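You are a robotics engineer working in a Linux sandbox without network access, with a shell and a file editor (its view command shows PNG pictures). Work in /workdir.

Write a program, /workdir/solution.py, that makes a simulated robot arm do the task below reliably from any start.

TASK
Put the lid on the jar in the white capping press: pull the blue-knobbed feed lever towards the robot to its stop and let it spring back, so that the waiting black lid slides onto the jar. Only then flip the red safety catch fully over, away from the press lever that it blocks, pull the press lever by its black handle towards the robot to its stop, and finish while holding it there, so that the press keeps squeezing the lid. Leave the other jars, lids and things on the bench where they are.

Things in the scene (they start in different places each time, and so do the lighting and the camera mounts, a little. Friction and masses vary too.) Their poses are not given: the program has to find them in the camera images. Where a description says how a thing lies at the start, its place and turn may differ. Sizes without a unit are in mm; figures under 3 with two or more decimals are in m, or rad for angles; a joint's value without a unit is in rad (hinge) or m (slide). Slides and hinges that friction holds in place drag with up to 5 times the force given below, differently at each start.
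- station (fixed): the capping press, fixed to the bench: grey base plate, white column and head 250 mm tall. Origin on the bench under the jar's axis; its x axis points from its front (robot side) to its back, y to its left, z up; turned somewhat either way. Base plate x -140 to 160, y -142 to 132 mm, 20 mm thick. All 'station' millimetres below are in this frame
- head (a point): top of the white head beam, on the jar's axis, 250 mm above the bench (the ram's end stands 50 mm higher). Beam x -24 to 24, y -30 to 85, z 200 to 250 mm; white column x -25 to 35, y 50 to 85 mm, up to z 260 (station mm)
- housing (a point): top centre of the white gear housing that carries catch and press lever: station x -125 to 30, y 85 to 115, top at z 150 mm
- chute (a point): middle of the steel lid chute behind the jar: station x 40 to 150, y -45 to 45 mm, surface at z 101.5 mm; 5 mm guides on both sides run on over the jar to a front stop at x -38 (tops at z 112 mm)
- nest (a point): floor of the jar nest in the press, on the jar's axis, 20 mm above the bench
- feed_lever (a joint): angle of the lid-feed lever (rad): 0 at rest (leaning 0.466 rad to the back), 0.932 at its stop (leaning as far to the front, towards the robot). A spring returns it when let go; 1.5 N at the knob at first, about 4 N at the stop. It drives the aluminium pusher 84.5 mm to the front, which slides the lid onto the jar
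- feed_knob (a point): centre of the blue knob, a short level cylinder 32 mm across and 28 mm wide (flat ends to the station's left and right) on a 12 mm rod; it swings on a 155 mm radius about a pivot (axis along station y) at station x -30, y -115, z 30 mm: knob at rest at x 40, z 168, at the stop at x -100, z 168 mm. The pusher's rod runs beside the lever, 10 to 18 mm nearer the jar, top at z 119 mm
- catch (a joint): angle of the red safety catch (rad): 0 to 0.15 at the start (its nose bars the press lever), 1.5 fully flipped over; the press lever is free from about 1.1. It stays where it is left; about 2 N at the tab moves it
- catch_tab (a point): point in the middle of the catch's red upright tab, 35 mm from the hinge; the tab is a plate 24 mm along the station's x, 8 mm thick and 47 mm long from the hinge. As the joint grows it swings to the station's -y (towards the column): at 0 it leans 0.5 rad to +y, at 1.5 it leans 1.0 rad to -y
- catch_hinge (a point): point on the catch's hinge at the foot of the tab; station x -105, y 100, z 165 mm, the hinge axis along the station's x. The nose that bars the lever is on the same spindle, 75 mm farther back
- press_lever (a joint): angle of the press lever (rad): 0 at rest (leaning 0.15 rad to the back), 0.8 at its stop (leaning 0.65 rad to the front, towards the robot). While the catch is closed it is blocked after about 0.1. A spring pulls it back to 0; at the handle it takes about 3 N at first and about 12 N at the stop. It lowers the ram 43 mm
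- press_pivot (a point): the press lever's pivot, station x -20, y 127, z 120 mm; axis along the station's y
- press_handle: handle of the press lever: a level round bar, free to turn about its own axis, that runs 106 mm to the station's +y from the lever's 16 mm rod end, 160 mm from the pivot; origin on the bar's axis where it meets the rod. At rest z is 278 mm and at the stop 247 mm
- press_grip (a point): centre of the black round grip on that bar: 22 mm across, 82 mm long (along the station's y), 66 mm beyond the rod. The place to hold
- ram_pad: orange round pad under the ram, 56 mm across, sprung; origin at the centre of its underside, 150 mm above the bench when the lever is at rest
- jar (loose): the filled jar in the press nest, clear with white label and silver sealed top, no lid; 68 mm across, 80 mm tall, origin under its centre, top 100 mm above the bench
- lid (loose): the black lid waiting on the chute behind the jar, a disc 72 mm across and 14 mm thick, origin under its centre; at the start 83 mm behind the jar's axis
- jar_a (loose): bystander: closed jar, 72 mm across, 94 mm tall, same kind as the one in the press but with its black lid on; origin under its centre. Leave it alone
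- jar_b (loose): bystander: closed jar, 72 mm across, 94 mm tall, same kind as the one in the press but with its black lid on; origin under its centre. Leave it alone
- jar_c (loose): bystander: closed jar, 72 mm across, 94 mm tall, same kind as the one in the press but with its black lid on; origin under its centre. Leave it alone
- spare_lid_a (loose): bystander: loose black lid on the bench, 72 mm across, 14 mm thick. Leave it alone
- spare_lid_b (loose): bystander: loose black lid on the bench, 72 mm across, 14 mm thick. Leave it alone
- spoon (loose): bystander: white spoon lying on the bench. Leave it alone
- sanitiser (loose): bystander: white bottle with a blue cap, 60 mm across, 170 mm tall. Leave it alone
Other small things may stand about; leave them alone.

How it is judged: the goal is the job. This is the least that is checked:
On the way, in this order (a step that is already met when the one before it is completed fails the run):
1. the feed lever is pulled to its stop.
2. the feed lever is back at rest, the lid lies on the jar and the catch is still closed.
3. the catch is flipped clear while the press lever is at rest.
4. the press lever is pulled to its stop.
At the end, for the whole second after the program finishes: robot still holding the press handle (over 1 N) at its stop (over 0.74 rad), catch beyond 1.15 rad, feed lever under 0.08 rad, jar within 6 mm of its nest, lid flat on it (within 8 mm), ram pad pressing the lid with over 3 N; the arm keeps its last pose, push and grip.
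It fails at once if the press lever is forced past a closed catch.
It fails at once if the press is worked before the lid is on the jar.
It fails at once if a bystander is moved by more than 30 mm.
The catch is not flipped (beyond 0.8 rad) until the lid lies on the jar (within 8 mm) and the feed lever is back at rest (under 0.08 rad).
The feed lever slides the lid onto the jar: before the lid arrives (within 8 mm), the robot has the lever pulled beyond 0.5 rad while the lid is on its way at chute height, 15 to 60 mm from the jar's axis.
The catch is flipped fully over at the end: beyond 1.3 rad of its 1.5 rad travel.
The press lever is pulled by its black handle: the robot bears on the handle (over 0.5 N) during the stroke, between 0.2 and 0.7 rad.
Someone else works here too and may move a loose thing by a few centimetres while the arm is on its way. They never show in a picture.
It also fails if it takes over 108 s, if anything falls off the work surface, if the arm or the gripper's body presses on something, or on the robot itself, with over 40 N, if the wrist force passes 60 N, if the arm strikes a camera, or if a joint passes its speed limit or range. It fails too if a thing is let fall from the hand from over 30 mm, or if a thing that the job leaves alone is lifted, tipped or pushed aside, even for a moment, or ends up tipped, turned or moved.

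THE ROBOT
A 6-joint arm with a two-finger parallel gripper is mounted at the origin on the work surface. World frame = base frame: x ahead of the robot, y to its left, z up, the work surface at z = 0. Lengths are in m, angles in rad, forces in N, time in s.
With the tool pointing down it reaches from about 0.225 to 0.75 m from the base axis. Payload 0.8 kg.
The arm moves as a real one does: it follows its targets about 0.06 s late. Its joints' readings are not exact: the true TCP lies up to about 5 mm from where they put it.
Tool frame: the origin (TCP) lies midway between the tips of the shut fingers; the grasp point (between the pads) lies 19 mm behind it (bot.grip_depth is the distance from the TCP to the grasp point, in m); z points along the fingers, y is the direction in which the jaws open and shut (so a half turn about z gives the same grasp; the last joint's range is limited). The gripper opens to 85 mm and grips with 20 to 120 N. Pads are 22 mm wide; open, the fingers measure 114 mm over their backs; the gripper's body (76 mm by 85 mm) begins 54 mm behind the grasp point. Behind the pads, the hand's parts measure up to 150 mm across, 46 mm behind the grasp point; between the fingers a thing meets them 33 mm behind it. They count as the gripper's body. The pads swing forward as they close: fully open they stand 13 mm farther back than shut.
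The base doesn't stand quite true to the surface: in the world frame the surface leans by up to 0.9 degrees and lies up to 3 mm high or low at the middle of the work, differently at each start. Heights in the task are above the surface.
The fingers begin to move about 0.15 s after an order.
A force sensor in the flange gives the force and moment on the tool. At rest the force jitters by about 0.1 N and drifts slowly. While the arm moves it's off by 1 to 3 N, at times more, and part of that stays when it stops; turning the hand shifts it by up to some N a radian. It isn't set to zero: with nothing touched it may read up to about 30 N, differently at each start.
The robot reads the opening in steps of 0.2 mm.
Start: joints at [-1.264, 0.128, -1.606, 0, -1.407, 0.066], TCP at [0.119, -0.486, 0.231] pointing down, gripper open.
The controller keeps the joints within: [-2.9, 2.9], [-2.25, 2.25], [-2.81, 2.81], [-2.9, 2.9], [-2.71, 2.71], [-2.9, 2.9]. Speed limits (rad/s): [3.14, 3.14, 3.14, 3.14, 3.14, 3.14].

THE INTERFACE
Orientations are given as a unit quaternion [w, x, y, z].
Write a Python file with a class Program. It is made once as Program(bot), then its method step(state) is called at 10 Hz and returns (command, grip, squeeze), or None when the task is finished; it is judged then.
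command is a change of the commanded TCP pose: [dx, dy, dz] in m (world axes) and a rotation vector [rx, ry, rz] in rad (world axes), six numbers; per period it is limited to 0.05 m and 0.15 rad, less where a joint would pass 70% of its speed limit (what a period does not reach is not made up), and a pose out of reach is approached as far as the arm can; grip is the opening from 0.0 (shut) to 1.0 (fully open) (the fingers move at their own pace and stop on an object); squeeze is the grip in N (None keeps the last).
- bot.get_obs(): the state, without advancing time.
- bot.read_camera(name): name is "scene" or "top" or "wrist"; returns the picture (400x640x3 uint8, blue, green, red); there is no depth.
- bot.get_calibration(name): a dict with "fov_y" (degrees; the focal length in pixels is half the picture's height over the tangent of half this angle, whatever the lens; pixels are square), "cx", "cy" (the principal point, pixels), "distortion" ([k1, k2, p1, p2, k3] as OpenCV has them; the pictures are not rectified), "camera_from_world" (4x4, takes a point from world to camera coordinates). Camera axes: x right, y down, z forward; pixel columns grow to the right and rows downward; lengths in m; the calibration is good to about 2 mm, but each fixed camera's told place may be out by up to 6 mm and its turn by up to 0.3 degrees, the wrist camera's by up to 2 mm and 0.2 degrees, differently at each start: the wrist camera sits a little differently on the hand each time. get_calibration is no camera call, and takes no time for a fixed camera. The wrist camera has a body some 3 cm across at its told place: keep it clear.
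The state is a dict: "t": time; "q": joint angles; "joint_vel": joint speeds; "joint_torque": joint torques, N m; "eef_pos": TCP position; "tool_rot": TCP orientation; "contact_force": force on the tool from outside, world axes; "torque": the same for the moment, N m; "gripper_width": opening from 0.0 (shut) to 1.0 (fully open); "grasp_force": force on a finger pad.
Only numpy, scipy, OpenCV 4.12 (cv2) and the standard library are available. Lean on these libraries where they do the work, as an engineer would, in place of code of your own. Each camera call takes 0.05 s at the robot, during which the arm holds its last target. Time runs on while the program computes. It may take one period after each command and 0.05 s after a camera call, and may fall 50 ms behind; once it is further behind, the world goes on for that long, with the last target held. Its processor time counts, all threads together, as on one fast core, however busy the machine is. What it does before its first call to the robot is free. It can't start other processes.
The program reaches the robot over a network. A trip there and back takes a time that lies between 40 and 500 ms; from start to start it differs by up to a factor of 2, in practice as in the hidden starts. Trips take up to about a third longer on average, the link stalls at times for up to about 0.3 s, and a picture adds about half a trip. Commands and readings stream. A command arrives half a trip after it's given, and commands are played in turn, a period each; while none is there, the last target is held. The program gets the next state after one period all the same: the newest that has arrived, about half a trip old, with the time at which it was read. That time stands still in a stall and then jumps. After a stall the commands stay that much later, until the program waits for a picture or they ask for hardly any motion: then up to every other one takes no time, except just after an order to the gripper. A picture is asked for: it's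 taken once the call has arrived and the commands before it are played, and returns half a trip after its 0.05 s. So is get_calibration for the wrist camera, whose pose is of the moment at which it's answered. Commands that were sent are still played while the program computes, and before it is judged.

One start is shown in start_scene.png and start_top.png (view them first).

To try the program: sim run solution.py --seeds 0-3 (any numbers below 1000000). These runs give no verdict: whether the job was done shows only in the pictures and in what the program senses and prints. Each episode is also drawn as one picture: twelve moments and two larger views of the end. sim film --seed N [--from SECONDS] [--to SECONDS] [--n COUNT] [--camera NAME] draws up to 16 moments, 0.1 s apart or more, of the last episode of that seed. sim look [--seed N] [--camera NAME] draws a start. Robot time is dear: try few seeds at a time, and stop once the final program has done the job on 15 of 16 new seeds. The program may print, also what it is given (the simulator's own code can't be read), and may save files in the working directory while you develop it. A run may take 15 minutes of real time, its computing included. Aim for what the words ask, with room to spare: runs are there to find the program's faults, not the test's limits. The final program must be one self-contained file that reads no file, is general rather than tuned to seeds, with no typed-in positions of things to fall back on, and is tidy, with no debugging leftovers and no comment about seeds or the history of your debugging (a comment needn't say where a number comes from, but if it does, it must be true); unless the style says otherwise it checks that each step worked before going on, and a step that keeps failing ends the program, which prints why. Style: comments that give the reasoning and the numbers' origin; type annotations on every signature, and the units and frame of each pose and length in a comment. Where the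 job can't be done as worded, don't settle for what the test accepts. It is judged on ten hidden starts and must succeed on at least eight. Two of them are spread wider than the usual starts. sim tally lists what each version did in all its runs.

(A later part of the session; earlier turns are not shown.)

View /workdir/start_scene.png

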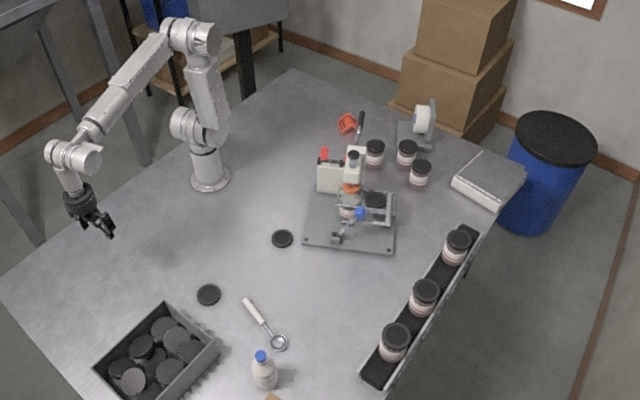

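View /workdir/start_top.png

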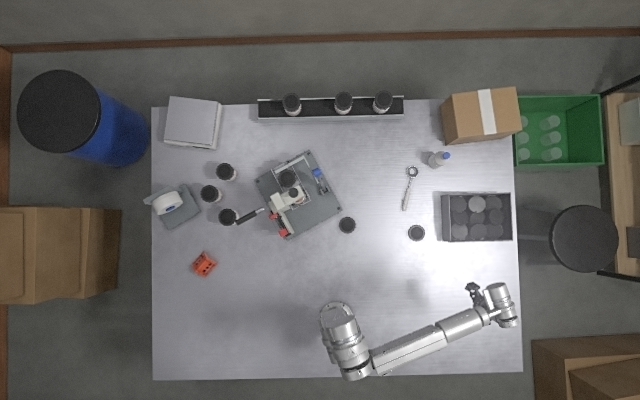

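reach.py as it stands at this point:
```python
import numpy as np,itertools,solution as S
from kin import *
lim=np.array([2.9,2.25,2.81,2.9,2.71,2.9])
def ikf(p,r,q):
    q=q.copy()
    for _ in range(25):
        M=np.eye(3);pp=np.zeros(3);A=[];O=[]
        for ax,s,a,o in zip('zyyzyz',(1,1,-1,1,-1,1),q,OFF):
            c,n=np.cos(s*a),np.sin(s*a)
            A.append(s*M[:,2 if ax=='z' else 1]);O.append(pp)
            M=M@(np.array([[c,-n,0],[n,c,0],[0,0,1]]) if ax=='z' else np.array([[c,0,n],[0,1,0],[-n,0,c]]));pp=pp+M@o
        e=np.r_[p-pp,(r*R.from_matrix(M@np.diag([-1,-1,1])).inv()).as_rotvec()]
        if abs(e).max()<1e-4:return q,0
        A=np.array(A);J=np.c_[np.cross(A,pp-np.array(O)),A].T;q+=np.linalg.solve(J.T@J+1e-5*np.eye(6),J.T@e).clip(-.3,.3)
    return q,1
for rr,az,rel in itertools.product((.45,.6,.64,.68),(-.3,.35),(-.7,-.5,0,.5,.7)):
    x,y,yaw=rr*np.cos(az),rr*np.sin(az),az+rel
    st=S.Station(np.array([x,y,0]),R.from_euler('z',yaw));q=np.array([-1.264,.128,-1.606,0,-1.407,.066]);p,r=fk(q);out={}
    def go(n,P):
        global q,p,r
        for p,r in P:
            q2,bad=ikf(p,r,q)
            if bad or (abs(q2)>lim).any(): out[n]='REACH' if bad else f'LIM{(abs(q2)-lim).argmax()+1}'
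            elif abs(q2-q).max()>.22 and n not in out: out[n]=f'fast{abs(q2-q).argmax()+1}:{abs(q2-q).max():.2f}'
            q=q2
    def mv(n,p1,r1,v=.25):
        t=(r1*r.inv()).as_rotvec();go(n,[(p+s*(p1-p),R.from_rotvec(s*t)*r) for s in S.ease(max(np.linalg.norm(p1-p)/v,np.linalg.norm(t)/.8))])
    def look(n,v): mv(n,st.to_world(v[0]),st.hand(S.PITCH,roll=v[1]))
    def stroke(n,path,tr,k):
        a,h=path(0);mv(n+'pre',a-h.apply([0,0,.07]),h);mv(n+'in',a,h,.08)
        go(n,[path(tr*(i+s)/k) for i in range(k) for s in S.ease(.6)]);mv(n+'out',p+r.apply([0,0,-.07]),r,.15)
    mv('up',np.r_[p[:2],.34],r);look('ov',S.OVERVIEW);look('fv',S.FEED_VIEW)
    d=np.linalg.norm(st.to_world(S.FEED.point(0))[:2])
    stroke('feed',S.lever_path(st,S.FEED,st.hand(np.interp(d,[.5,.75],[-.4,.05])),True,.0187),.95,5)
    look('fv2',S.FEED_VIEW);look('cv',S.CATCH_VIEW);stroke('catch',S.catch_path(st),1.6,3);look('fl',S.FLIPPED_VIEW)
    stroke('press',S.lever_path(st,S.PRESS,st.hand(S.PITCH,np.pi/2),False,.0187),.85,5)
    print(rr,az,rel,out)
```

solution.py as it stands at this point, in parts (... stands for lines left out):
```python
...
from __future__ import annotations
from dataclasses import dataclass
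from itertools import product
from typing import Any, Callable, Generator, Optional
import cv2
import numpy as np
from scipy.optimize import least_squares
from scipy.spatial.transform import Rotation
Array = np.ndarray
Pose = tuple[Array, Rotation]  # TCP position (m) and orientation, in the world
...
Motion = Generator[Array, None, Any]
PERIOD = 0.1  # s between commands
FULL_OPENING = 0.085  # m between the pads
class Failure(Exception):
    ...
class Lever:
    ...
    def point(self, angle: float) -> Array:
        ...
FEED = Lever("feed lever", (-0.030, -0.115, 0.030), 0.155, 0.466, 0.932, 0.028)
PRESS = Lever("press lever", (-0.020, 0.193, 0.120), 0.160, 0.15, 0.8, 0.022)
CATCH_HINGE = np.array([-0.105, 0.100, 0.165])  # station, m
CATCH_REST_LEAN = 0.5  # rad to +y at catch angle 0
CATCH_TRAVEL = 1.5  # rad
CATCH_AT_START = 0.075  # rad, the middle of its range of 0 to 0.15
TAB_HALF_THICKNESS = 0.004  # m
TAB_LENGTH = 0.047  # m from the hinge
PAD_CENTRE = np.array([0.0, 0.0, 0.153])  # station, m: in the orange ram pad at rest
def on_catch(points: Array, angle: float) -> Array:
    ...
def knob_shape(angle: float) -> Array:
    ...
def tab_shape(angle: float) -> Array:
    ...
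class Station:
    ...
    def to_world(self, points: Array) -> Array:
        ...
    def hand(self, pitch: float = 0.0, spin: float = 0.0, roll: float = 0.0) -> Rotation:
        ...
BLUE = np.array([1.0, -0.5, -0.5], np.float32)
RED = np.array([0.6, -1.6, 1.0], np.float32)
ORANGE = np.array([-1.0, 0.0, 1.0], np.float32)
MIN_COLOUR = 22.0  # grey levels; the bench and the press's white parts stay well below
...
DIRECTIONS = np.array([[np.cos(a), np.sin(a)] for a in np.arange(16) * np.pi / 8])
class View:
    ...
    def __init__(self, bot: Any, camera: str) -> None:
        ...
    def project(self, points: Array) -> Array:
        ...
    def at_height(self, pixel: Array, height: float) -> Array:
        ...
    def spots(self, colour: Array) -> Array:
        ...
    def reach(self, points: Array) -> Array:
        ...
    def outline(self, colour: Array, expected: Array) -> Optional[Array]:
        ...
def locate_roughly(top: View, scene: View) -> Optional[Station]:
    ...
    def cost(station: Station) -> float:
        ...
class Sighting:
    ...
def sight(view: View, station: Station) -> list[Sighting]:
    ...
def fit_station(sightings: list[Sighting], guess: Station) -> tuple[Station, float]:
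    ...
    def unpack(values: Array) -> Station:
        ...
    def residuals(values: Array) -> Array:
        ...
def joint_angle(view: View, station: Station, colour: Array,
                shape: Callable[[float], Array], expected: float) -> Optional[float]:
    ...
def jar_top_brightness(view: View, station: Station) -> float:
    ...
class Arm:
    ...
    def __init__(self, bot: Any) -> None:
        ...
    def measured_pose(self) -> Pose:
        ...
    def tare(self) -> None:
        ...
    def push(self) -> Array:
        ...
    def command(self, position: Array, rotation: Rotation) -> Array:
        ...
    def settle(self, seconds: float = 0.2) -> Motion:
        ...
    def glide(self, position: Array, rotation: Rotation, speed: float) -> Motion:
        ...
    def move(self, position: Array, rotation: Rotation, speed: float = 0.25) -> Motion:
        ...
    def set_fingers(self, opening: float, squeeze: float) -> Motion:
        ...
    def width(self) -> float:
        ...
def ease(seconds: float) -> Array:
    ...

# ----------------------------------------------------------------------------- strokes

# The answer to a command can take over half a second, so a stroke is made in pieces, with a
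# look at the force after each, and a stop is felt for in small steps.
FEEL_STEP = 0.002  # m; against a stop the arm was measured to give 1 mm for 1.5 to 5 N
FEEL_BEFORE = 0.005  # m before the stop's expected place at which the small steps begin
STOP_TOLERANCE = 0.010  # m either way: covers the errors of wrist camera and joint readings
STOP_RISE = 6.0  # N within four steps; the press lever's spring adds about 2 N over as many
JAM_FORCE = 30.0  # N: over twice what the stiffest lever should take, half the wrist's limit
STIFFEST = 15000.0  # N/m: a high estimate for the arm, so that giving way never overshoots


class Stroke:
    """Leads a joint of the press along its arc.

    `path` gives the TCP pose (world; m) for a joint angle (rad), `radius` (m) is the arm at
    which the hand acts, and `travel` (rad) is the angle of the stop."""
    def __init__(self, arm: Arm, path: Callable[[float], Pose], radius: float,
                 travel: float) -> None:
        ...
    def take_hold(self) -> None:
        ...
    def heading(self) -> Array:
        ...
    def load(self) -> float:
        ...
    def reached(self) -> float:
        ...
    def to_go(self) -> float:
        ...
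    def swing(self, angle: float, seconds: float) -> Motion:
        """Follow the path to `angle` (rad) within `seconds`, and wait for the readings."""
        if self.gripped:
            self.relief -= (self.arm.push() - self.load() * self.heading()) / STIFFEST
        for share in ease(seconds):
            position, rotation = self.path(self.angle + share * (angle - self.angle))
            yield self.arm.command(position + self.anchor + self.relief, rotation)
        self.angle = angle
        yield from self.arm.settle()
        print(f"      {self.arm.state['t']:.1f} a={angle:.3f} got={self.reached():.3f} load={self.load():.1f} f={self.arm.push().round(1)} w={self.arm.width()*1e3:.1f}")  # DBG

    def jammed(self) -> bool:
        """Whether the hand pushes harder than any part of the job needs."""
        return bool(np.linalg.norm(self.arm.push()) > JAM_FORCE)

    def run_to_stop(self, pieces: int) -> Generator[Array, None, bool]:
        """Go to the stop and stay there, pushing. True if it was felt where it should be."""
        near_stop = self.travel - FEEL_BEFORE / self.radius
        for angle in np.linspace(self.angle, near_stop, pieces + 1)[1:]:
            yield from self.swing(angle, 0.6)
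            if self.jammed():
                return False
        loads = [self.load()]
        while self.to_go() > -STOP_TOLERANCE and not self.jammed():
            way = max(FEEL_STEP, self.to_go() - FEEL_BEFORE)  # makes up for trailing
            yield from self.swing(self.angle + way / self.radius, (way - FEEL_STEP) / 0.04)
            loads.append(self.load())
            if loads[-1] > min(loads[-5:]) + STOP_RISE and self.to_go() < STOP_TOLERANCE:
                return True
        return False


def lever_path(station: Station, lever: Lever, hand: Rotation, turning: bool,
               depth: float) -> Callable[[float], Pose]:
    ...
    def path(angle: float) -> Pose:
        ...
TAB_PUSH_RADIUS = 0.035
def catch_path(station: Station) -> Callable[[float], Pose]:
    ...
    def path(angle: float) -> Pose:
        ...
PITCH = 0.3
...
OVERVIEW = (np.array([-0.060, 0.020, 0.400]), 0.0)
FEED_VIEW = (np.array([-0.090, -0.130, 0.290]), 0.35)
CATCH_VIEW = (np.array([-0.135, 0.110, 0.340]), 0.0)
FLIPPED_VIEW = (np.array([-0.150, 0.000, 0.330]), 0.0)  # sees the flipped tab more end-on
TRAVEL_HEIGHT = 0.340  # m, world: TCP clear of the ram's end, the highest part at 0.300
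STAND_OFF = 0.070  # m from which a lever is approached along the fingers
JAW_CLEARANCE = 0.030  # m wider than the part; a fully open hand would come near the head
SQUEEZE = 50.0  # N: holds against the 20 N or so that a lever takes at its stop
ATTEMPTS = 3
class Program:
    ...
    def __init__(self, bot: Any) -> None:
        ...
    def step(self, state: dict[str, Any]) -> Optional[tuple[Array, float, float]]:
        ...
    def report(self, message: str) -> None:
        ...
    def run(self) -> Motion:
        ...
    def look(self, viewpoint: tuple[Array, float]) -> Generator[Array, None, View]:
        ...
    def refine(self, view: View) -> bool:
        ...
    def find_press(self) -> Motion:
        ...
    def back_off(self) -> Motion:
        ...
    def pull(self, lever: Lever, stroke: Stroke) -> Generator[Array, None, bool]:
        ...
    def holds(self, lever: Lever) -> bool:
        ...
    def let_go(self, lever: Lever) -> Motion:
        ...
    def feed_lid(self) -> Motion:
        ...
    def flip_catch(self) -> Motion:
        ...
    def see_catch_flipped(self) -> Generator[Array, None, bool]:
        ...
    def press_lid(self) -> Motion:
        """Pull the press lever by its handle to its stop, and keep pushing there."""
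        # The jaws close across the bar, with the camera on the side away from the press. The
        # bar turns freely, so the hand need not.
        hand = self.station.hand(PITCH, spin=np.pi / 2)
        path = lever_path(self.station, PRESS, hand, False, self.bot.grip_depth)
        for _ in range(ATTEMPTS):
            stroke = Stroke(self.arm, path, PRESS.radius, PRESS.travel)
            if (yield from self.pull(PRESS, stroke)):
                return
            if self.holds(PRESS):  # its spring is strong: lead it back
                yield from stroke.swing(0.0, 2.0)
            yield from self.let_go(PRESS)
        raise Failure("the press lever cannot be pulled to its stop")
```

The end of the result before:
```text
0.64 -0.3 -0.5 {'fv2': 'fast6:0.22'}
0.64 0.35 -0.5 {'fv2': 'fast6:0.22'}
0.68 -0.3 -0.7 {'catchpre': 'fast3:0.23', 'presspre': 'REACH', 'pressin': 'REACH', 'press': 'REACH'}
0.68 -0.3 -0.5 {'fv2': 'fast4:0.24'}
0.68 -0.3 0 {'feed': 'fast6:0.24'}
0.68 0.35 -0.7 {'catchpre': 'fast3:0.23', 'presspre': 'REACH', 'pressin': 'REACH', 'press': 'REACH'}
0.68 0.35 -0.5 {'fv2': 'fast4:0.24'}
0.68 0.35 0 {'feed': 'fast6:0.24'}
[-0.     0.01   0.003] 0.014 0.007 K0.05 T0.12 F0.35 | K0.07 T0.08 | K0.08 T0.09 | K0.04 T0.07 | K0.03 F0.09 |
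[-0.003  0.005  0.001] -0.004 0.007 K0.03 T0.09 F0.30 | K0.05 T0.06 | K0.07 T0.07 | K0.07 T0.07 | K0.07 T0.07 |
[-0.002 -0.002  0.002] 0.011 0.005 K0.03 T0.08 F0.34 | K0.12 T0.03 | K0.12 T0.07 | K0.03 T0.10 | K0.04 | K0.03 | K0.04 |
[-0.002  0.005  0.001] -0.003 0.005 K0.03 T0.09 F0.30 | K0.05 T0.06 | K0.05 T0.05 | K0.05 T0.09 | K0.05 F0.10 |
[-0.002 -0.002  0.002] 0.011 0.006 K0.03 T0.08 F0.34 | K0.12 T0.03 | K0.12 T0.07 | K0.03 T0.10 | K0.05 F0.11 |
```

```bash
cd /workdir; python3 - <<'E'
s=open('solution.py').read()
a='''        # bar turns freely, so the hand need not.
        hand = self.station.hand(PITCH, spin=np.pi / 2)'''
assert a in s
s=s.replace(a,'''        # bar turns freely, so the hand need not. Pitched by 0.45 rad it reaches farther, and
        # at the stop, where the lever leans 0.65 rad, the load is nearly square on a pad.
        hand = self.station.hand(pitch=0.45, spin=np.pi / 2)''')
open('solution.py','w').write(s)
E
sed -i 's/st.hand(S.PITCH,np.pi/st.hand(.45,np.pi/' reach.py; python3 reach.py | grep -v '{}'
cat solution.py wrap.txt > dev.py; sim run dev.py --seeds 5;  sim run dev.py --seeds 118
```

```text
0.64 -0.3 -0.5 {'fv2': 'fast6:0.22'}
0.64 0.35 -0.5 {'fv2': 'fast6:0.22'}
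0.68 -0.3 -0.7 {'catchpre': 'fast3:0.23'}
0.68 -0.3 -0.5 {'fv2': 'fast4:0.24'}
0.68 -0.3 0 {'feed': 'fast6:0.24'}
0.68 0.35 -0.7 {'catchpre': 'fast3:0.23'}
0.68 0.35 -0.5 {'fv2': 'fast4:0.24'}
0.68 0.35 0 {'feed': 'fast6:0.24'}
seed 5: ran (53.13 s, 0.05 s of it while the program computed)
  peaks (forces smoothed over 0.04 s; joint_speed as a share of its limit): {'wrist_N': 18.97, 'joint_speed': 0.47}
  printed:
      4.9 s  press at [ 0.598  0.115 -0.004] m, turned 0.493 rad (2 outlines, misfit 0.2 px)
      6.8 s  press at [ 0.597  0.116 -0.002] m, turned 0.490 rad (4 outlines, misfit 0.6 px)
          12.0 a=0.180 got=0.183 load=1.8 f=[-0.1  1.5  7.3] w=27.2
          13.1 a=0.360 got=0.365 load=1.3 f=[-0.1  1.3 11.7] w=27.2
          14.2 a=0.540 got=0.544 load=-1.2 f=[ 1.4 -0.5 11.8] w=27.2
          15.4 a=0.720 got=0.721 load=-3.3 f=[ 4.  -4.   8.5] w=27.2
          16.5 a=0.900 got=0.897 load=-5.4 f=[ 7.8 -4.9  3.1] w=27.2
          17.0 a=0.913 got=0.908 load=-5.0 f=[ 6.5 -4.1  3.9] w=27.2
          17.5 a=0.926 got=0.921 load=-5.4 f=[ 6.6 -3.2  3.6] w=27.2
          18.1 a=0.938 got=0.934 load=-4.7 f=[ 5.7 -2.9  3.3] w=27.2
          18.6 a=0.951 got=0.946 load=-4.8 f=[ 6.2 -2.3  2. ] w=27.2
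          19.1 a=0.964 got=0.958 load=-1.0 f=[ 2.5 -1.9 -0.6] w=27.2
          19.6 a=0.977 got=0.965 load=7.3 f=[-8.8 -3.9  3.1] w=27.2
     19.6 s  feed lever at its stop: 0.965 rad, 7.3 N
     22.5 s  feed lever back at 0.001 rad, jar top 0.16 as bright
     22.5 s  press at [ 0.597  0.116 -0.002] m, turned 0.488 rad (6 outlines, misfit 0.5 px)
     24.6 s  press at [ 0.596  0.116 -0.002] m, turned 0.490 rad (8 outlines, misfit 0.7 px)
          29.2 a=0.452 got=0.470 load=1.6 f=[ 0.9 -1.2  1.2] w=-0.0
          30.4 a=0.905 got=0.906 load=1.7 f=[ 0.5 -1.6 -0.4] w=-0.0
          31.5 a=1.357 got=1.359 load=2.1 f=[-0.  -0.3 -2.8] w=0.0
          32.0 a=1.414 got=1.408 load=2.2 f=[-0.3 -0.  -3.1] w=0.0
          32.5 a=1.471 got=1.468 load=2.4 f=[-0.3 -0.  -3.2] w=0.0
          33.1 a=1.529 got=1.524 load=2.3 f=[-0.4  0.  -3. ] w=0.0
          33.6 a=1.586 got=1.576 load=3.9 f=[ 0.2 -0.1 -4.6] w=0.0
          34.1 a=1.643 got=1.595 load=12.9 f=[  5.9  -2.1 -12.2] w=-0.0
     34.1 s  catch at its stop: 1.59 rad, 12.9 N
     36.0 s  catch seen at 1.59 rad
          42.7 a=0.154 got=0.157 load=2.7 f=[-1.1 -3.6  6.2] w=20.7
          43.8 a=0.307 got=0.311 load=3.6 f=[-3.8 -3.2  7.9] w=20.7
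          44.9 a=0.461 got=0.460 load=4.6 f=[-6.4 -3.5  7.8] w=20.7
          46.0 a=0.615 got=0.606 load=5.6 f=[-8.1 -4.4  6. ] w=20.7
          47.1 a=0.769 got=0.741 load=9.2 f=[-12.6  -6.    3.8] w=20.7
          47.8 a=0.796 got=0.761 load=10.2 f=[-10.9  -5.7  -0.6] w=20.7
          48.4 a=0.809 got=0.768 load=10.1 f=[-9.2 -4.8 -3. ] w=20.7
          49.0 a=0.821 got=0.777 load=10.4 f=[-8.5 -4.4 -4.7] w=20.7
          49.5 a=0.834 got=0.787 load=10.4 f=[-7.8 -3.9 -5.8] w=20.7
          50.1 a=0.846 got=0.797 load=10.8 f=[-7.5 -3.7 -6.9] w=20.7
          50.6 a=0.859 got=0.806 load=12.1 f=[-8.8 -4.6 -7. ] w=20.7
          51.1 a=0.871 got=0.807 load=14.9 f=[-12.3  -6.   -7. ] w=20.7
          51.6 a=0.884 got=0.808 load=18.2 f=[-14.9  -7.6  -8.6] w=20.7
     51.6 s  press lever at its stop: 0.808 rad, 18.2 N
     51.6 s  done: holding the press lever at its stop
seed 5 drawn, picture: /workdir/pics/film_12_5.png
1 run
seed 118: ran (61.93 s)
  peaks (forces smoothed over 0.04 s; joint_speed as a share of its limit): {'wrist_N': 20.72, 'joint_speed': 0.44}
  printed:
      4.4 s  press at [ 0.591 -0.117 -0.005] m, turned 0.040 rad (2 outlines, misfit 0.3 px)
      6.8 s  press at [ 0.591 -0.117 -0.003] m, turned 0.038 rad (4 outlines, misfit 0.5 px)
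          13.1 a=0.180 got=0.183 load=3.7 f=[-2.1  2.6  5.5] w=27.2
          14.3 a=0.360 got=0.365 load=4.0 f=[-1.9  3.4 14.7] w=27.2
          15.6 a=0.540 got=0.545 load=2.6 f=[-3.2  2.8 20. ] w=27.2
          16.9 a=0.720 got=0.722 load=1.7 f=[-5.3  0.8 17.2] w=27.2
          18.2 a=0.900 got=0.894 load=-0.9 f=[-1.7 -5.2  6.9] w=27.2
          18.8 a=0.913 got=0.904 load=-2.3 f=[ 2.1 -6.4  1.6] w=27.2
          19.4 a=0.926 got=0.917 load=-1.4 f=[ 0.9 -5.3  1.9] w=27.2
          20.1 a=0.938 got=0.930 load=-1.7 f=[ 2.3 -5.1 -0.6] w=27.2
          20.8 a=0.951 got=0.944 load=-1.3 f=[ 2.6 -5.1 -2.1] w=27.2
          21.5 a=0.964 got=0.957 load=2.0 f=[ 1.8 -5.7 -7.9] w=27.2
          22.2 a=0.977 got=0.965 load=10.8 f=[-11.7  -2.2  -0.5] w=27.2
     22.2 s  feed lever at its stop: 0.965 rad, 10.8 N
     25.5 s  feed lever back at -0.003 rad, jar top 0.37 as bright
     25.5 s  press at [ 0.592 -0.117 -0.003] m, turned 0.038 rad (6 outlines, misfit 0.4 px)
     28.1 s  press at [ 0.591 -0.116 -0.004] m, turned 0.040 rad (8 outlines, misfit 0.6 px)
          33.6 a=0.452 got=0.460 load=5.8 f=[-2.  -5.4  3.8] w=-0.0
          34.9 a=0.905 got=0.892 load=4.8 f=[-0.3 -5.5  1.7] w=-0.0
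          36.2 a=1.357 got=1.301 load=6.0 f=[ 2.1 -4.7 -3.6] w=-0.0
          36.9 a=1.414 got=1.356 load=6.3 f=[ 2.1 -4.3 -4.5] w=-0.0
          37.6 a=1.471 got=1.410 load=6.8 f=[ 2.2 -4.4 -5. ] w=-0.0
          38.3 a=1.529 got=1.464 load=6.7 f=[ 2.5 -3.5 -5.7] w=-0.0
          38.9 a=1.586 got=1.518 load=6.5 f=[ 2.7 -2.9 -5.8] w=-0.0
          39.5 a=1.643 got=1.571 load=6.1 f=[ 2.8 -2.2 -5.7] w=-0.0
          40.2 a=1.700 got=1.595 load=15.2 f=[  7.1  -5.5 -14.1] w=-0.0
     40.2 s  catch at its stop: 1.59 rad, 15.2 N
     42.1 s  catch seen at 1.56 rad
          49.6 a=0.154 got=0.155 load=3.5 f=[-3.4 -2.5  4.6] w=20.7
          50.9 a=0.307 got=0.308 load=4.3 f=[-5.2  0.3  5.1] w=20.7
          52.2 a=0.461 got=0.455 load=5.1 f=[-6.8  2.5  4.1] w=20.7
          53.5 a=0.615 got=0.602 load=5.9 f=[-7.7  2.3  1.9] w=20.7
          54.7 a=0.769 got=0.740 load=9.4 f=[-12.2   2.8   0.9] w=20.7
          55.5 a=0.798 got=0.762 load=10.1 f=[-11.1   2.7  -2.2] w=20.7
          56.2 a=0.810 got=0.770 load=10.7 f=[-10.2   2.   -4.5] w=20.7
          56.9 a=0.823 got=0.780 load=11.3 f=[-9.7  1.7 -6. ] w=20.7
          57.6 a=0.835 got=0.790 load=11.4 f=[-9.2  1.2 -6.8] w=20.7
          58.2 a=0.848 got=0.800 load=11.7 f=[-8.9  1.3 -7.6] w=20.7
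          59.0 a=0.860 got=0.805 load=13.8 f=[-12.2   1.4  -7. ] w=20.7
          59.6 a=0.873 got=0.806 load=17.0 f=[-15.6   1.3  -8.2] w=20.7
          60.2 a=0.885 got=0.807 load=19.7 f=[-17.8   0.9  -9.7] w=20.7
     60.2 s  press lever at its stop: 0.807 rad, 19.7 N
     60.2 s  done: holding the press lever at its stop
seed 118 drawn, picture: /workdir/pics/film_13_118.png
1 run
```

```bash
cd /workdir; python3 - <<'E'
s=open('solution.py').read()
def rep(a,b):
    global s
    assert s.count(a)==1,a
    s=s.replace(a,b)
s=''.join(l for l in s.splitlines(True) if '# DBG' not in l)
rep('''STOP_TOLERANCE = 0.010  # m either way: covers the errors of wrist camera and joint readings
''','''STOP_EARLY = 0.010  # m: the errors of wrist camera and joint readings; earlier is a jam
STOP_LATE = 0.015  # m: with no stop felt by then, the part has slipped from the hand
''')
rep('''JAM_FORCE = 30.0  # N: over twice what the stiffest lever should take, half the wrist's limit
STIFFEST = 15000.0  # N/m: a high estimate for the arm, so that giving way never overshoots
''','''MAX_LOAD = 25.0  # N along the path: twice what the stiffest lever should take
MAX_FORCE = 40.0  # N in any direction: two thirds of the wrist's limit
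STIFFNESS = 10000.0  # N/m: roughly the arm's along the fingers, where it gives least
''')
rep("/ STIFFEST","/ STIFFNESS")
rep("return bool(np.linalg.norm(self.arm.push()) > JAM_FORCE)","return self.load() > MAX_LOAD or bool(np.linalg.norm(self.arm.push()) > MAX_FORCE)")
rep("> -STOP_TOLERANCE","> -STOP_LATE");rep("< STOP_TOLERANCE","< STOP_EARLY")
open('solution.py','w').write(s)
E
cat solution.py; awk 'length>99' solution.py
```

View /workdir/pics/film_13_118.png

```text
"""Cap the jar in the capping press: feed the lid, flip the catch, pull and hold the press.

The fixed cameras find the press to about a centimetre. The wrist camera then fits the
press's pose to the outlines of the blue knob and the red tab. Each lever is led along its
known arc and its stop is found by feel; each step is checked before the next one begins.

Units: m, rad, N, s. Frames: "world" is the robot's base frame as the joint readings give
it; "station" has its origin under the jar's axis, x to the back, y to the left and z up.
Sizes and places of the press's parts are those of the task description.
"""
from __future__ import annotations

from dataclasses import dataclass
from itertools import product
from typing import Any, Callable, Generator, Optional

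import cv2
import numpy as np
from scipy.optimize import least_squares
from scipy.spatial.transform import Rotation

Array = np.ndarray
Pose = tuple[Array, Rotation]  # TCP position (m) and orientation, in the world
# A piece of behaviour: yields one command [dx, dy, dz, rx, ry, rz] (world; m, rad) a period.
Motion = Generator[Array, None, Any]

PERIOD = 0.1  # s between commands
FULL_OPENING = 0.085  # m between the pads


class Failure(Exception):
    """A step cannot be done; the message says why."""


# --------------------------------------------------------------------------- the press

@dataclass(frozen=True)
class Lever:
    """A lever that swings about the station's y axis, to the front as its angle grows."""
    name: str
    pivot: tuple[float, float, float]  # station, m; y is that of the place to hold
    radius: float  # m from the pivot to the place to hold
    rest_lean: float  # rad to the back at angle 0
    travel: float  # rad from rest to the stop
    thickness: float  # m between the pads when held

    def point(self, angle: float) -> Array:
        """The place to hold (station, m) at `angle` (rad)."""
        lean = self.rest_lean - angle
        return np.array(self.pivot) + self.radius * np.array([np.sin(lean), 0.0, np.cos(lean)])


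FEED = Lever("feed lever", (-0.030, -0.115, 0.030), 0.155, 0.466, 0.932, 0.028)
PRESS = Lever("press lever", (-0.020, 0.193, 0.120), 0.160, 0.15, 0.8, 0.022)

CATCH_HINGE = np.array([-0.105, 0.100, 0.165])  # station, m
CATCH_REST_LEAN = 0.5  # rad to +y at catch angle 0
CATCH_TRAVEL = 1.5  # rad
CATCH_AT_START = 0.075  # rad, the middle of its range of 0 to 0.15
TAB_HALF_THICKNESS = 0.004  # m
TAB_LENGTH = 0.047  # m from the hinge
PAD_CENTRE = np.array([0.0, 0.0, 0.153])  # station, m: in the orange ram pad at rest


def on_catch(points: Array, angle: float) -> Array:
    """Station positions (m) of points given about the upright tab's hinge (m), at `angle`."""
    return CATCH_HINGE + Rotation.from_euler("x", angle - CATCH_REST_LEAN).apply(points)


def knob_shape(angle: float) -> Array:
    """Points (station, m) whose convex hull is the knob, at feed lever `angle` (rad)."""
    around = np.linspace(0.0, 2 * np.pi, 24, endpoint=False)
    # (radius, y) of its rims, which in the pictures are rounded off by about 2 mm.
    profile = [(0.014, -0.014), (0.016, -0.012), (0.016, 0.012), (0.014, 0.014)]
    rims = [[r * np.cos(a), y, r * np.sin(a)] for a in around for r, y in profile]
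    return FEED.point(angle) + np.array(rims)


def tab_shape(angle: float) -> Array:
    """Corners (station, m) of the tab at catch `angle` (rad); the spindle hides its foot."""
    corners = [[x, y, z] for x in (-0.012, 0.012)
               for y in (-TAB_HALF_THICKNESS, TAB_HALF_THICKNESS) for z in (0.004, TAB_LENGTH)]
    return on_catch(np.array(corners), angle)


@dataclass(frozen=True)
class Station:
    """Pose of the station frame in the world."""
    origin: Array  # world, m
    turn: Rotation  # world from station

    def to_world(self, points: Array) -> Array:
        """World positions (m) of station points (m)."""
        return self.origin + self.turn.apply(points)

    def hand(self, pitch: float = 0.0, spin: float = 0.0, roll: float = 0.0) -> Rotation:
        """A tool orientation (world). With all angles (rad) zero the fingers point down, the
        jaws open along the station's y and the camera is at the back. `spin` turns the hand
        about its axis, `pitch` points the fingers to the back and `roll` to the left."""
        down = Rotation.from_euler("x", np.pi)
        return self.turn * Rotation.from_euler("XYZ", [roll, -pitch, spin]) * down


# ------------------------------------------------------------------------------ vision

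# Weights on (blue, green, red) that give zero for any grey, so glare does not move an edge.
# Red's are chosen so that orange and brown come out near zero as well.
BLUE = np.array([1.0, -0.5, -0.5], np.float32)
RED = np.array([0.6, -1.6, 1.0], np.float32)
ORANGE = np.array([-1.0, 0.0, 1.0], np.float32)
MIN_COLOUR = 22.0  # grey levels; the bench and the press's white parts stay well below

# An outline is described by how far it reaches (pixels) in each of these picture directions.
DIRECTIONS = np.array([[np.cos(a), np.sin(a)] for a in np.arange(16) * np.pi / 8])


class View:
    """One picture with its calibration."""

    def __init__(self, bot: Any, camera: str) -> None:
        self.image = bot.read_camera(camera).astype(np.float32)
        calibration = bot.get_calibration(camera)
        focal = self.image.shape[0] / 2 / np.tan(np.radians(calibration["fov_y"]) / 2)
        self.matrix = np.array([[focal, 0.0, calibration["cx"]],
                                [0.0, focal, calibration["cy"]], [0.0, 0.0, 1.0]])
        self.distortion = np.asarray(calibration["distortion"], float)
        pose = np.asarray(calibration["camera_from_world"], float)
        self.rotation, self.shift = pose[:3, :3], pose[:3, 3]  # camera from world; m

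    def project(self, points: Array) -> Array:
        """Pixels (n x 2) of world points (m)."""
        local = np.reshape(points, (-1, 3)) @ self.rotation.T + self.shift
        pixels, _ = cv2.projectPoints(local, np.zeros(3), np.zeros(3), self.matrix,
                                      self.distortion)
        return pixels.reshape(-1, 2)

    def at_height(self, pixel: Array, height: float) -> Array:
        """The world point (m) that `pixel` shows if it lies at world z = `height` (m)."""
        flat = cv2.undistortPoints(pixel.reshape(1, 1, 2), self.matrix, self.distortion)
        ray = self.rotation.T @ np.append(flat.ravel(), 1.0)
        eye = -self.rotation.T @ self.shift
        return eye + ray * (height - eye[2]) / ray[2]

    def spots(self, colour: Array) -> Array:
        """Centres (n x 2, pixels) of the patches of `colour` that could be a small part."""
        mask = (self.image @ colour > MIN_COLOUR).astype(np.uint8)
        _, _, stats, centres = cv2.connectedComponentsWithStats(mask)
        area = stats[:, cv2.CC_STAT_AREA]
        return centres[(area >= 6) & (area <= 600)]

    def reach(self, points: Array) -> Array:
        """The outline (pixels along DIRECTIONS) of the hull of world points (m)."""
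        return (self.project(points) @ DIRECTIONS.T).max(axis=0)

    def outline(self, colour: Array, expected: Array) -> Optional[Array]:
        """The outline (pixels along DIRECTIONS) of the patch of `colour` that matches the
        part with world points `expected` (m) in place and size, or None."""
        hull = cv2.convexHull(self.project(expected).astype(np.float32))
        size = cv2.contourArea(hull)
        # The opening wipes out thin things of the same colour, like the jars' red stripes.
        strength = cv2.morphologyEx(self.image @ colour, cv2.MORPH_OPEN, np.ones((5, 5)))
        _, labels, stats, centres = cv2.connectedComponentsWithStats(
            (strength > MIN_COLOUR).astype(np.uint8))
        area = stats[:, cv2.CC_STAT_AREA]
        distance = np.linalg.norm(centres - hull.mean(axis=(0, 1)), axis=1)
        distance[(area < 0.4 * size) | (area > 2.5 * size)] = np.inf
        best = int(distance.argmin())
        if distance[best] > 1.3 * np.sqrt(size):
            return None
        # The edge is taken well below full strength, because faces seen aslant look pale.
        patch = labels == best
        near = cv2.dilate(patch.astype(np.uint8), np.ones((5, 5))).astype(bool)
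        rows, columns = np.nonzero(near & (strength > 0.35 * np.median(strength[patch])))
        outline = (np.column_stack([columns, rows]) @ DIRECTIONS.T).max(axis=0) + 0.5
        # A patch that is partly hidden, or has merged with something behind, has wrong widths.
        excess = (outline - self.reach(expected)).reshape(2, -1).sum(axis=0)
        return outline if np.abs(excess).max() < 0.35 * np.sqrt(size) else None


def locate_roughly(top: View, scene: View) -> Optional[Station]:
    """Find the press in the fixed cameras, or None.

    Other things are blue or red too. So every blue and red pair that is as far apart as knob
    and tab gives a pose, and the pose that agrees best with both pictures is taken."""
    knob = FEED.point(0.0)
    tab = tab_shape(CATCH_AT_START).mean(axis=0)
    span = complex(*(tab - knob)[:2])
    evidence = [(scene, scene.spots(ORANGE), PAD_CENTRE)]  # from above the head hides the pad
    candidates = []
    for view in (top, scene):
        blues, reds = view.spots(BLUE), view.spots(RED)
        evidence += [(view, blues, knob), (view, reds, tab)]
        for blue, red in product([view.at_height(pixel, knob[2]) for pixel in blues],
                                 [view.at_height(pixel, tab[2]) for pixel in reds]):
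            seen = complex(*(red - blue)[:2])
            yaw = float(np.angle(seen / span))
            # The press's front faces the robot; 25 mm is about six pixels.
            if abs(yaw) < np.pi / 2 and abs(abs(seen) - abs(span)) < 0.025:
                turn = Rotation.from_euler("z", yaw)
                candidates.append(Station((blue + red - turn.apply(knob + tab)) / 2, turn))
    missing = 15.0  # pixels off that a hidden part counts as; two of the five may be hidden

    def cost(station: Station) -> float:
        return sum(np.linalg.norm(spots - view.project(station.to_world(part)), axis=1)
                   .min(initial=missing) for view, spots, part in evidence)

    best = min(candidates, key=cost, default=None)
    return best if best is not None and cost(best) < 2.6 * missing else None


@dataclass(frozen=True)
class Sighting:
    """The outline of the knob or the tab in one wrist picture."""
    view: View
    is_knob: bool
    outline: Array  # pixels along DIRECTIONS


def sight(view: View, station: Station) -> list[Sighting]:
    """What `view` shows of the knob at rest and of the closed catch's tab."""
    knob = view.outline(BLUE, station.to_world(knob_shape(0.0)))
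    tab = view.outline(RED, station.to_world(tab_shape(CATCH_AT_START)))
    return [Sighting(view, is_knob, outline)
            for is_knob, outline in ((True, knob), (False, tab)) if outline is not None]


def fit_station(sightings: list[Sighting], guess: Station) -> tuple[Station, float]:
    """The pose that best explains the outlines, and the median misfit (pixels)."""
    knob = knob_shape(0.0)

    def unpack(values: Array) -> Station:
        return Station(values[:3], Rotation.from_euler("xyz", values[3:6]))

    def residuals(values: Array) -> Array:
        station, catch = unpack(values), values[6]
        misfits = [s.view.reach(station.to_world(knob if s.is_knob else tab_shape(catch)))
                   - s.outline - values[7 + s.is_knob] for s in sightings]
        # Two small parts say little about the lean, so height, lean and catch angle are
        # drawn towards what the task says of them.
        priors = [values[2] / 0.004, values[3] / 0.004, values[4] / 0.004,
                  (catch - CATCH_AT_START) / 0.02]
        return np.concatenate(misfits + [priors])

    # Origin (m), xyz angles, catch angle (rad), and by how much (pixels) the tab and the knob
    # look smaller than their sharp-edged models.
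    start = np.concatenate([guess.origin, guess.turn.as_euler("xyz"), [CATCH_AT_START, 0, 0]])
    fit = least_squares(residuals, start, loss="soft_l1", x_scale="jac", max_nfev=20)
    return unpack(fit.x), float(np.median(np.abs(fit.fun)))


def joint_angle(view: View, station: Station, colour: Array,
                shape: Callable[[float], Array], expected: float) -> Optional[float]:
    """Angle (rad) of the joint that carries a coloured part, or None if the part is not seen
    near where the `expected` angle (rad) puts it."""
    outline = view.outline(colour, station.to_world(shape(expected)))
    if outline is None:
        return None
    fit = least_squares(lambda v: view.reach(station.to_world(shape(v[0]))) - outline - v[1],
                        [expected, 0.0], loss="soft_l1", max_nfev=20)
    return float(fit.x[0])


def jar_top_brightness(view: View, station: Station) -> float:
    """Brightness of the jar's top as a share of the picture's, which cancels the exposure.

    The patch lies in the front half, which the lid covers last, and on the right, where the
    ram pad does not hide it from the feed lever's side."""
    patch = [[x, y, 0.114]  # station, m: at the height of the top of a lid on the jar
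             for x in np.linspace(-0.020, -0.010, 6) for y in np.linspace(-0.020, -0.010, 6)]
    columns, rows = view.project(station.to_world(np.array(patch))).round().astype(int).T
    grey = view.image.mean(axis=2)
    return float(np.median(grey[rows, columns]) / np.median(grey))


# ------------------------------------------------------------------------------ motion

class Arm:
    """Moves the hand. Keeps the commanded pose, since commands are changes of it."""

    def __init__(self, bot: Any) -> None:
        self.bot = bot
        self.state = bot.get_obs()
        self.position, self.rotation = self.measured_pose()  # commanded TCP pose, world; m
        self.opening = FULL_OPENING  # m, as ordered
        self.squeeze = 20.0  # N, as ordered
        self.force_zero = np.zeros(3)  # the force sensor's offset, world, N

    def measured_pose(self) -> Pose:
        """TCP position (m) and orientation in the world, as last read."""
        return (np.array(self.state["eef_pos"]),
                Rotation.from_quat(self.state["tool_rot"], scalar_first=True))

    def tare(self) -> None:
        """Take the present force as zero. Turning the hand shifts it by up to 8 N/rad."""
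        self.force_zero = np.array(self.state["contact_force"])

    def push(self) -> Array:
        """The force (world, N) that the hand exerts, counted from the last `tare`."""
        return self.force_zero - self.state["contact_force"]

    def command(self, position: Array, rotation: Rotation) -> Array:
        """The command that makes this TCP pose (world; m) the commanded one."""
        change = np.concatenate([position - self.position,
                                 (rotation * self.rotation.inv()).as_rotvec()])
        self.position, self.rotation = position, rotation
< truncated lines 306-385 >
...vel = arm, path, radius, travel
        self.angle = 0.0  # rad, as commanded
        self.gripped = False
        self.anchor = np.zeros(3)  # world, m: from the path to where the part really is
        self.relief = np.zeros(3)  # world, m: how far the hand has given way across the path

    def take_hold(self) -> None:
        """Note that the fingers have closed on the part, and so have drawn the hand onto it.
        From now on the hand cannot slide, and gives way to forces across the path instead."""
        self.gripped = True
        self.anchor = self.arm.measured_pose()[0] - self.path(self.angle)[0]

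    def heading(self) -> Array:
        """Unit vector (world) along the path at the present angle."""
        chord = self.path(self.angle + 0.01)[0] - self.path(self.angle - 0.01)[0]
        return chord / np.linalg.norm(chord)

    def load(self) -> float:
        """The push (N) along the path."""
        return float(self.arm.push() @ self.heading())

    def reached(self) -> float:
        """The joint's angle (rad) by the measured TCP, which under load trails the command."""
        ahead = self.arm.measured_pose()[0] - self.anchor - self.path(self.angle)[0]
        return self.angle + float(ahead @ self.heading()) / self.radius

    def to_go(self) -> float:
        """The way (m) that is left to the stop's expected place."""
        return (self.travel - self.reached()) * self.radius

    def swing(self, angle: float, seconds: float) -> Motion:
        """Follow the path to `angle` (rad) within `seconds`, and wait for the readings."""
        if self.gripped:
            self.relief -= (self.arm.push() - self.load() * self.heading()) / STIFFNESS
        for share in ease(seconds):
            position, rotation = self.path(self.angle + share * (angle - self.angle))
            yield self.arm.command(position + self.anchor + self.relief, rotation)
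        self.angle = angle
        yield from self.arm.settle()

    def jammed(self) -> bool:
        """Whether the hand pushes harder than any part of the job needs."""
        return self.load() > MAX_LOAD or bool(np.linalg.norm(self.arm.push()) > MAX_FORCE)

    def run_to_stop(self, pieces: int) -> Generator[Array, None, bool]:
        """Go to the stop and stay there, pushing. True if it was felt where it should be."""
        near_stop = self.travel - FEEL_BEFORE / self.radius
        for angle in np.linspace(self.angle, near_stop, pieces + 1)[1:]:
            yield from self.swing(angle, 0.6)
            if self.jammed():
                return False
        loads = [self.load()]
        while self.to_go() > -STOP_LATE and not self.jammed():
            way = max(FEEL_STEP, self.to_go() - FEEL_BEFORE)  # makes up for trailing
            yield from self.swing(self.angle + way / self.radius, (way - FEEL_STEP) / 0.04)
            loads.append(self.load())
            if loads[-1] > min(loads[-5:]) + STOP_RISE and self.to_go() < STOP_EARLY:
                return True
        return False


def lever_path(station: Station, lever: Lever, hand: Rotation, turning: bool,
               depth: float) -> Callable[[float], Pose]:
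    """TCP poses (world; m) that keep the grasp point, `depth` (m) behind the TCP, on a lever.

    `hand` is the tool's orientation (world) at rest; a `turning` hand turns with the lever."""
    axis = station.turn.apply([0.0, -1.0, 0.0])

    def path(angle: float) -> Pose:
        rotation = Rotation.from_rotvec(axis * angle) * hand if turning else hand
        return station.to_world(lever.point(angle)) + rotation.apply([0, 0, depth]), rotation

    return path


# The shut fingers push the tab this far (m) from the hinge. Their backs step outwards a little
# higher up, and would hook the tab's end if they reached down much farther.
TAB_PUSH_RADIUS = 0.035


def catch_path(station: Station) -> Callable[[float], Pose]:
    """TCP poses (world; m) that keep the shut fingers' tip against the tab."""
    # The roll leans the step in the fingers' backs clear of the tab. The pitch gains reach
    # and lifts the wrist camera away from the press handle.
    hand = station.hand(pitch=0.15, roll=-0.3)
    edge_to_tcp = hand.apply([0.0, -0.007, 0.0])  # m: the shut tips are about 14 mm thick
    overlap = np.array([0.0, 0.0, TAB_LENGTH - TAB_PUSH_RADIUS])  # m

    def path(angle: float) -> Pose:
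        if angle < CATCH_REST_LEAN:  # the tab leans towards the fingers: its end touches them
            edge = on_catch(np.array([0.0, TAB_HALF_THICKNESS, TAB_LENGTH]), angle) - overlap
        else:  # it leans away: the fingertip's edge touches its face
            edge = on_catch(np.array([0.0, TAB_HALF_THICKNESS, TAB_PUSH_RADIUS]), angle)
        return station.to_world(edge) + edge_to_tcp, hand

    return path


# ----------------------------------------------------------------------------- the job

# Pitched like this (rad) the hand reaches farther and its camera looks straight down.
PITCH = 0.3
# Where the wrist pictures are taken: TCP (station, m) and the hand's roll (rad). They all lie
# in front of the head, so the straight ways between them and to the levers are free.
OVERVIEW = (np.array([-0.060, 0.020, 0.400]), 0.0)
FEED_VIEW = (np.array([-0.090, -0.130, 0.290]), 0.35)
CATCH_VIEW = (np.array([-0.135, 0.110, 0.340]), 0.0)
FLIPPED_VIEW = (np.array([-0.150, 0.000, 0.330]), 0.0)  # sees the flipped tab more end-on
TRAVEL_HEIGHT = 0.340  # m, world: TCP clear of the ram's end, the highest part at 0.300
STAND_OFF = 0.070  # m from which a lever is approached along the fingers
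JAW_CLEARANCE = 0.030  # m wider than the part; a fully open hand would come near the head
SQUEEZE = 50.0  # N: holds against the 20 N or so that a lever takes at its stop
ATTEMPTS = 3


class Program:
    """The job as one generator, advanced by a period at each call of `step`."""

    def __init__(self, bot: Any) -> None:
        self.bot = bot
        self.arm = Arm(bot)
        self.station: Station  # set by find_press
        self.sightings: list[Sighting] = []
        self.job = self.run()

    def step(self, state: dict[str, Any]) -> Optional[tuple[Array, float, float]]:
        """The next (command, grip, squeeze), or None once the job is done or given up."""
        self.arm.state = state
        try:
            command = next(self.job)
        except StopIteration:
            return None
        except Failure as failure:
            self.report(f"giving up: {failure}")
            return None
        return command, self.arm.opening / FULL_OPENING, self.arm.squeeze

    def report(self, message: str) -> None:
        """Print a line of progress."""
        print(f"{self.arm.state['t']:5.1f} s  {message}")

    def run(self) -> Motion:
        """The whole job, in the order that the press demands."""
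        yield from self.find_press()
        yield from self.feed_lid()
        yield from self.flip_catch()
        yield from self.press_lid()
        self.report("done: holding the press lever at its stop")

    def look(self, viewpoint: tuple[Array, float]) -> Generator[Array, None, View]:
        """Take a wrist picture from one of the viewpoints."""
        place, roll = viewpoint
        yield from self.arm.move(self.station.to_world(place),
                                 self.station.hand(PITCH, roll=roll))
        return View(self.bot, "wrist")

    def refine(self, view: View) -> bool:
        """Fit the press's pose anew, with one more picture of the knob and tab at rest.
        False as long as one of the two has not been seen in any picture."""
        self.sightings += sight(view, self.station)
        if len({s.is_knob for s in self.sightings}) < 2:
            return False
        self.station, misfit = fit_station(self.sightings, self.station)
        self.report(f"press at {np.round(self.station.origin, 3)} m, turned "
                    f"{self.station.turn.as_euler('xyz')[2]:.3f} rad "
                    f"({len(self.sightings)} outlines, misfit {misfit:.1f} px)")
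        if misfit > 2.5:  # pixels; a right fit leaves under 1
            raise Failure("the knob and the tab do not fit the press's shape")
        return True

    def find_press(self) -> Motion:
        """Find the press with the fixed cameras, then look at it from above."""
        for _ in range(ATTEMPTS):
            station = locate_roughly(View(self.bot, "top"), View(self.bot, "scene"))
            if station is not None:
                break
        else:
            raise Failure("the fixed cameras do not show the press")
        self.station = station
        risen = np.append(self.arm.position[:2], TRAVEL_HEIGHT)
        yield from self.arm.glide(risen, self.arm.rotation, 0.25)
        for viewpoint in (OVERVIEW, CATCH_VIEW, FLIPPED_VIEW):  # all higher than the press
            if self.refine((yield from self.look(viewpoint))):
                return
        raise Failure("the wrist camera does not show both the knob and the tab")

    def back_off(self) -> Motion:
        """Draw the hand straight back from what it worked on."""
        away = self.arm.rotation.apply([0.0, 0.0, -STAND_OFF])
        yield from self.arm.glide(self.arm.position + away, self.arm.rotation, 0.15)

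    def pull(self, lever: Lever, stroke: Stroke) -> Generator[Array, None, bool]:
        """Take hold of a lever at rest and pull it. True if it is now held at its stop."""
        tcp, hand = stroke.path(0.0)
        self.arm.opening = lever.thickness + JAW_CLEARANCE
        yield from self.arm.move(tcp - hand.apply([0.0, 0.0, STAND_OFF]), hand)
        yield from self.arm.move(tcp, hand, 0.08)
        self.arm.tare()
        yield from self.arm.set_fingers(0.0, SQUEEZE)
        if not self.holds(lever):
            self.report(f"missed the {lever.name}: fingers {self.arm.width():.3f} m apart")
            return False
        stroke.take_hold()
        at_stop = (yield from stroke.run_to_stop(pieces=5)) and self.holds(lever)
        self.report(f"{lever.name} {'at' if at_stop else 'NOT at'} its stop: "
                    f"{stroke.reached():.3f} rad, {stroke.load():.1f} N")
        return at_stop

    def holds(self, lever: Lever) -> bool:
        """Whether the fingers are squeezing something as thick as this lever's grip."""
        return (abs(self.arm.width() - lever.thickness) < 0.005
                and self.arm.state["grasp_force"] > 5.0)

    def let_go(self, lever: Lever) -> Motion:
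        """Open the fingers, so that the lever's spring takes it back, and get clear."""
        yield from self.arm.set_fingers(lever.thickness + JAW_CLEARANCE, SQUEEZE)
        yield from self.back_off()

    def feed_lid(self) -> Motion:
        """Pull the feed lever to its stop and let it spring back; see the lid on the jar."""
        view = yield from self.look(FEED_VIEW)
        self.refine(view)
        bare = jar_top_brightness(view, self.station)
        # The knob is held by its flat ends and would creep out of a hand that did not turn
        # with it. The fingers start out pointing to the front, the less so the farther the
        # knob is from the base, as that pitch costs reach.
        distance = np.linalg.norm(self.station.to_world(FEED.point(0.0))[:2])
        hand = self.station.hand(float(np.interp(distance, [0.50, 0.75], [-0.40, 0.05])))
        path = lever_path(self.station, FEED, hand, True, self.bot.grip_depth)
        for _ in range(ATTEMPTS):
            stroke = Stroke(self.arm, path, FEED.radius, FEED.travel)
            at_stop = yield from self.pull(FEED, stroke)
            yield from self.let_go(FEED)
            view = yield from self.look(FEED_VIEW)
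            angle = joint_angle(view, self.station, BLUE, knob_shape, 0.0)
            if angle is None or angle > 0.06:
                raise Failure("the feed lever has not sprung back to rest")
            # The black lid shows less than half as bright as the jar's silver seal.
            share = jar_top_brightness(view, self.station) / bare
            self.report(f"feed lever back at {angle:.3f} rad, jar top {share:.2f} as bright")
            if at_stop and share < 0.7:
                self.refine(view)
                return
        raise Failure("a full stroke of the feed lever did not put the lid on the jar")

    def flip_catch(self) -> Motion:
        """Push the catch's tab over to its stop with the shut fingers; see it lie there."""
        self.refine((yield from self.look(CATCH_VIEW)))
        path = catch_path(self.station)
        tcp, hand = path(0.0)
        beside = tcp + self.station.turn.apply([0.0, 0.012, 0.0])  # clear of the closed tab
        self.arm.opening = 0.0
        for _ in range(ATTEMPTS):
            yield from self.arm.move(beside - hand.apply([0.0, 0.0, STAND_OFF]), hand)
            yield from self.arm.move(beside, hand, 0.08)
            self.arm.tare()
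            yield from self.arm.glide(tcp, hand, 0.04)
            stroke = Stroke(self.arm, path, TAB_PUSH_RADIUS, CATCH_TRAVEL)
            at_stop = yield from stroke.run_to_stop(pieces=3)
            self.report(f"catch {'at' if at_stop else 'NOT at'} its stop: "
                        f"{stroke.reached():.2f} rad, {stroke.load():.1f} N")
            yield from self.back_off()
            if at_stop and (yield from self.see_catch_flipped()):
                return
        raise Failure("the safety catch does not flip fully over")

    def see_catch_flipped(self) -> Generator[Array, None, bool]:
        """Whether the tab is seen lying at its stop. A second viewpoint gets round glare."""
        for viewpoint in (FLIPPED_VIEW, CATCH_VIEW):
            view = yield from self.look(viewpoint)
            angle = joint_angle(view, self.station, RED, tab_shape, CATCH_TRAVEL)
            if angle is not None:
                self.report(f"catch seen at {angle:.2f} rad")
                return angle > CATCH_TRAVEL - 0.12  # the measure is good to about 0.1 rad
        self.report("the tab is not seen at its stop")
        return False

    def press_lid(self) -> Motion:
        """Pull the press lever by its handle to its stop, and keep pushing there."""
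        # The jaws close across the bar, with the camera on the side away from the press. The
        # bar turns freely, so the hand need not. Pitched by 0.45 rad it reaches farther, and
        # at the stop, where the lever leans 0.65 rad, the load is nearly square on a pad.
        hand = self.station.hand(pitch=0.45, spin=np.pi / 2)
        path = lever_path(self.station, PRESS, hand, False, self.bot.grip_depth)
        for _ in range(ATTEMPTS):
            stroke = Stroke(self.arm, path, PRESS.radius, PRESS.travel)
            if (yield from self.pull(PRESS, stroke)):
                return
            if self.holds(PRESS):  # its spring is strong: lead it back
                yield from stroke.swing(0.0, 2.0)
            yield from self.let_go(PRESS)
        raise Failure("the press lever cannot be pulled to its stop")
```

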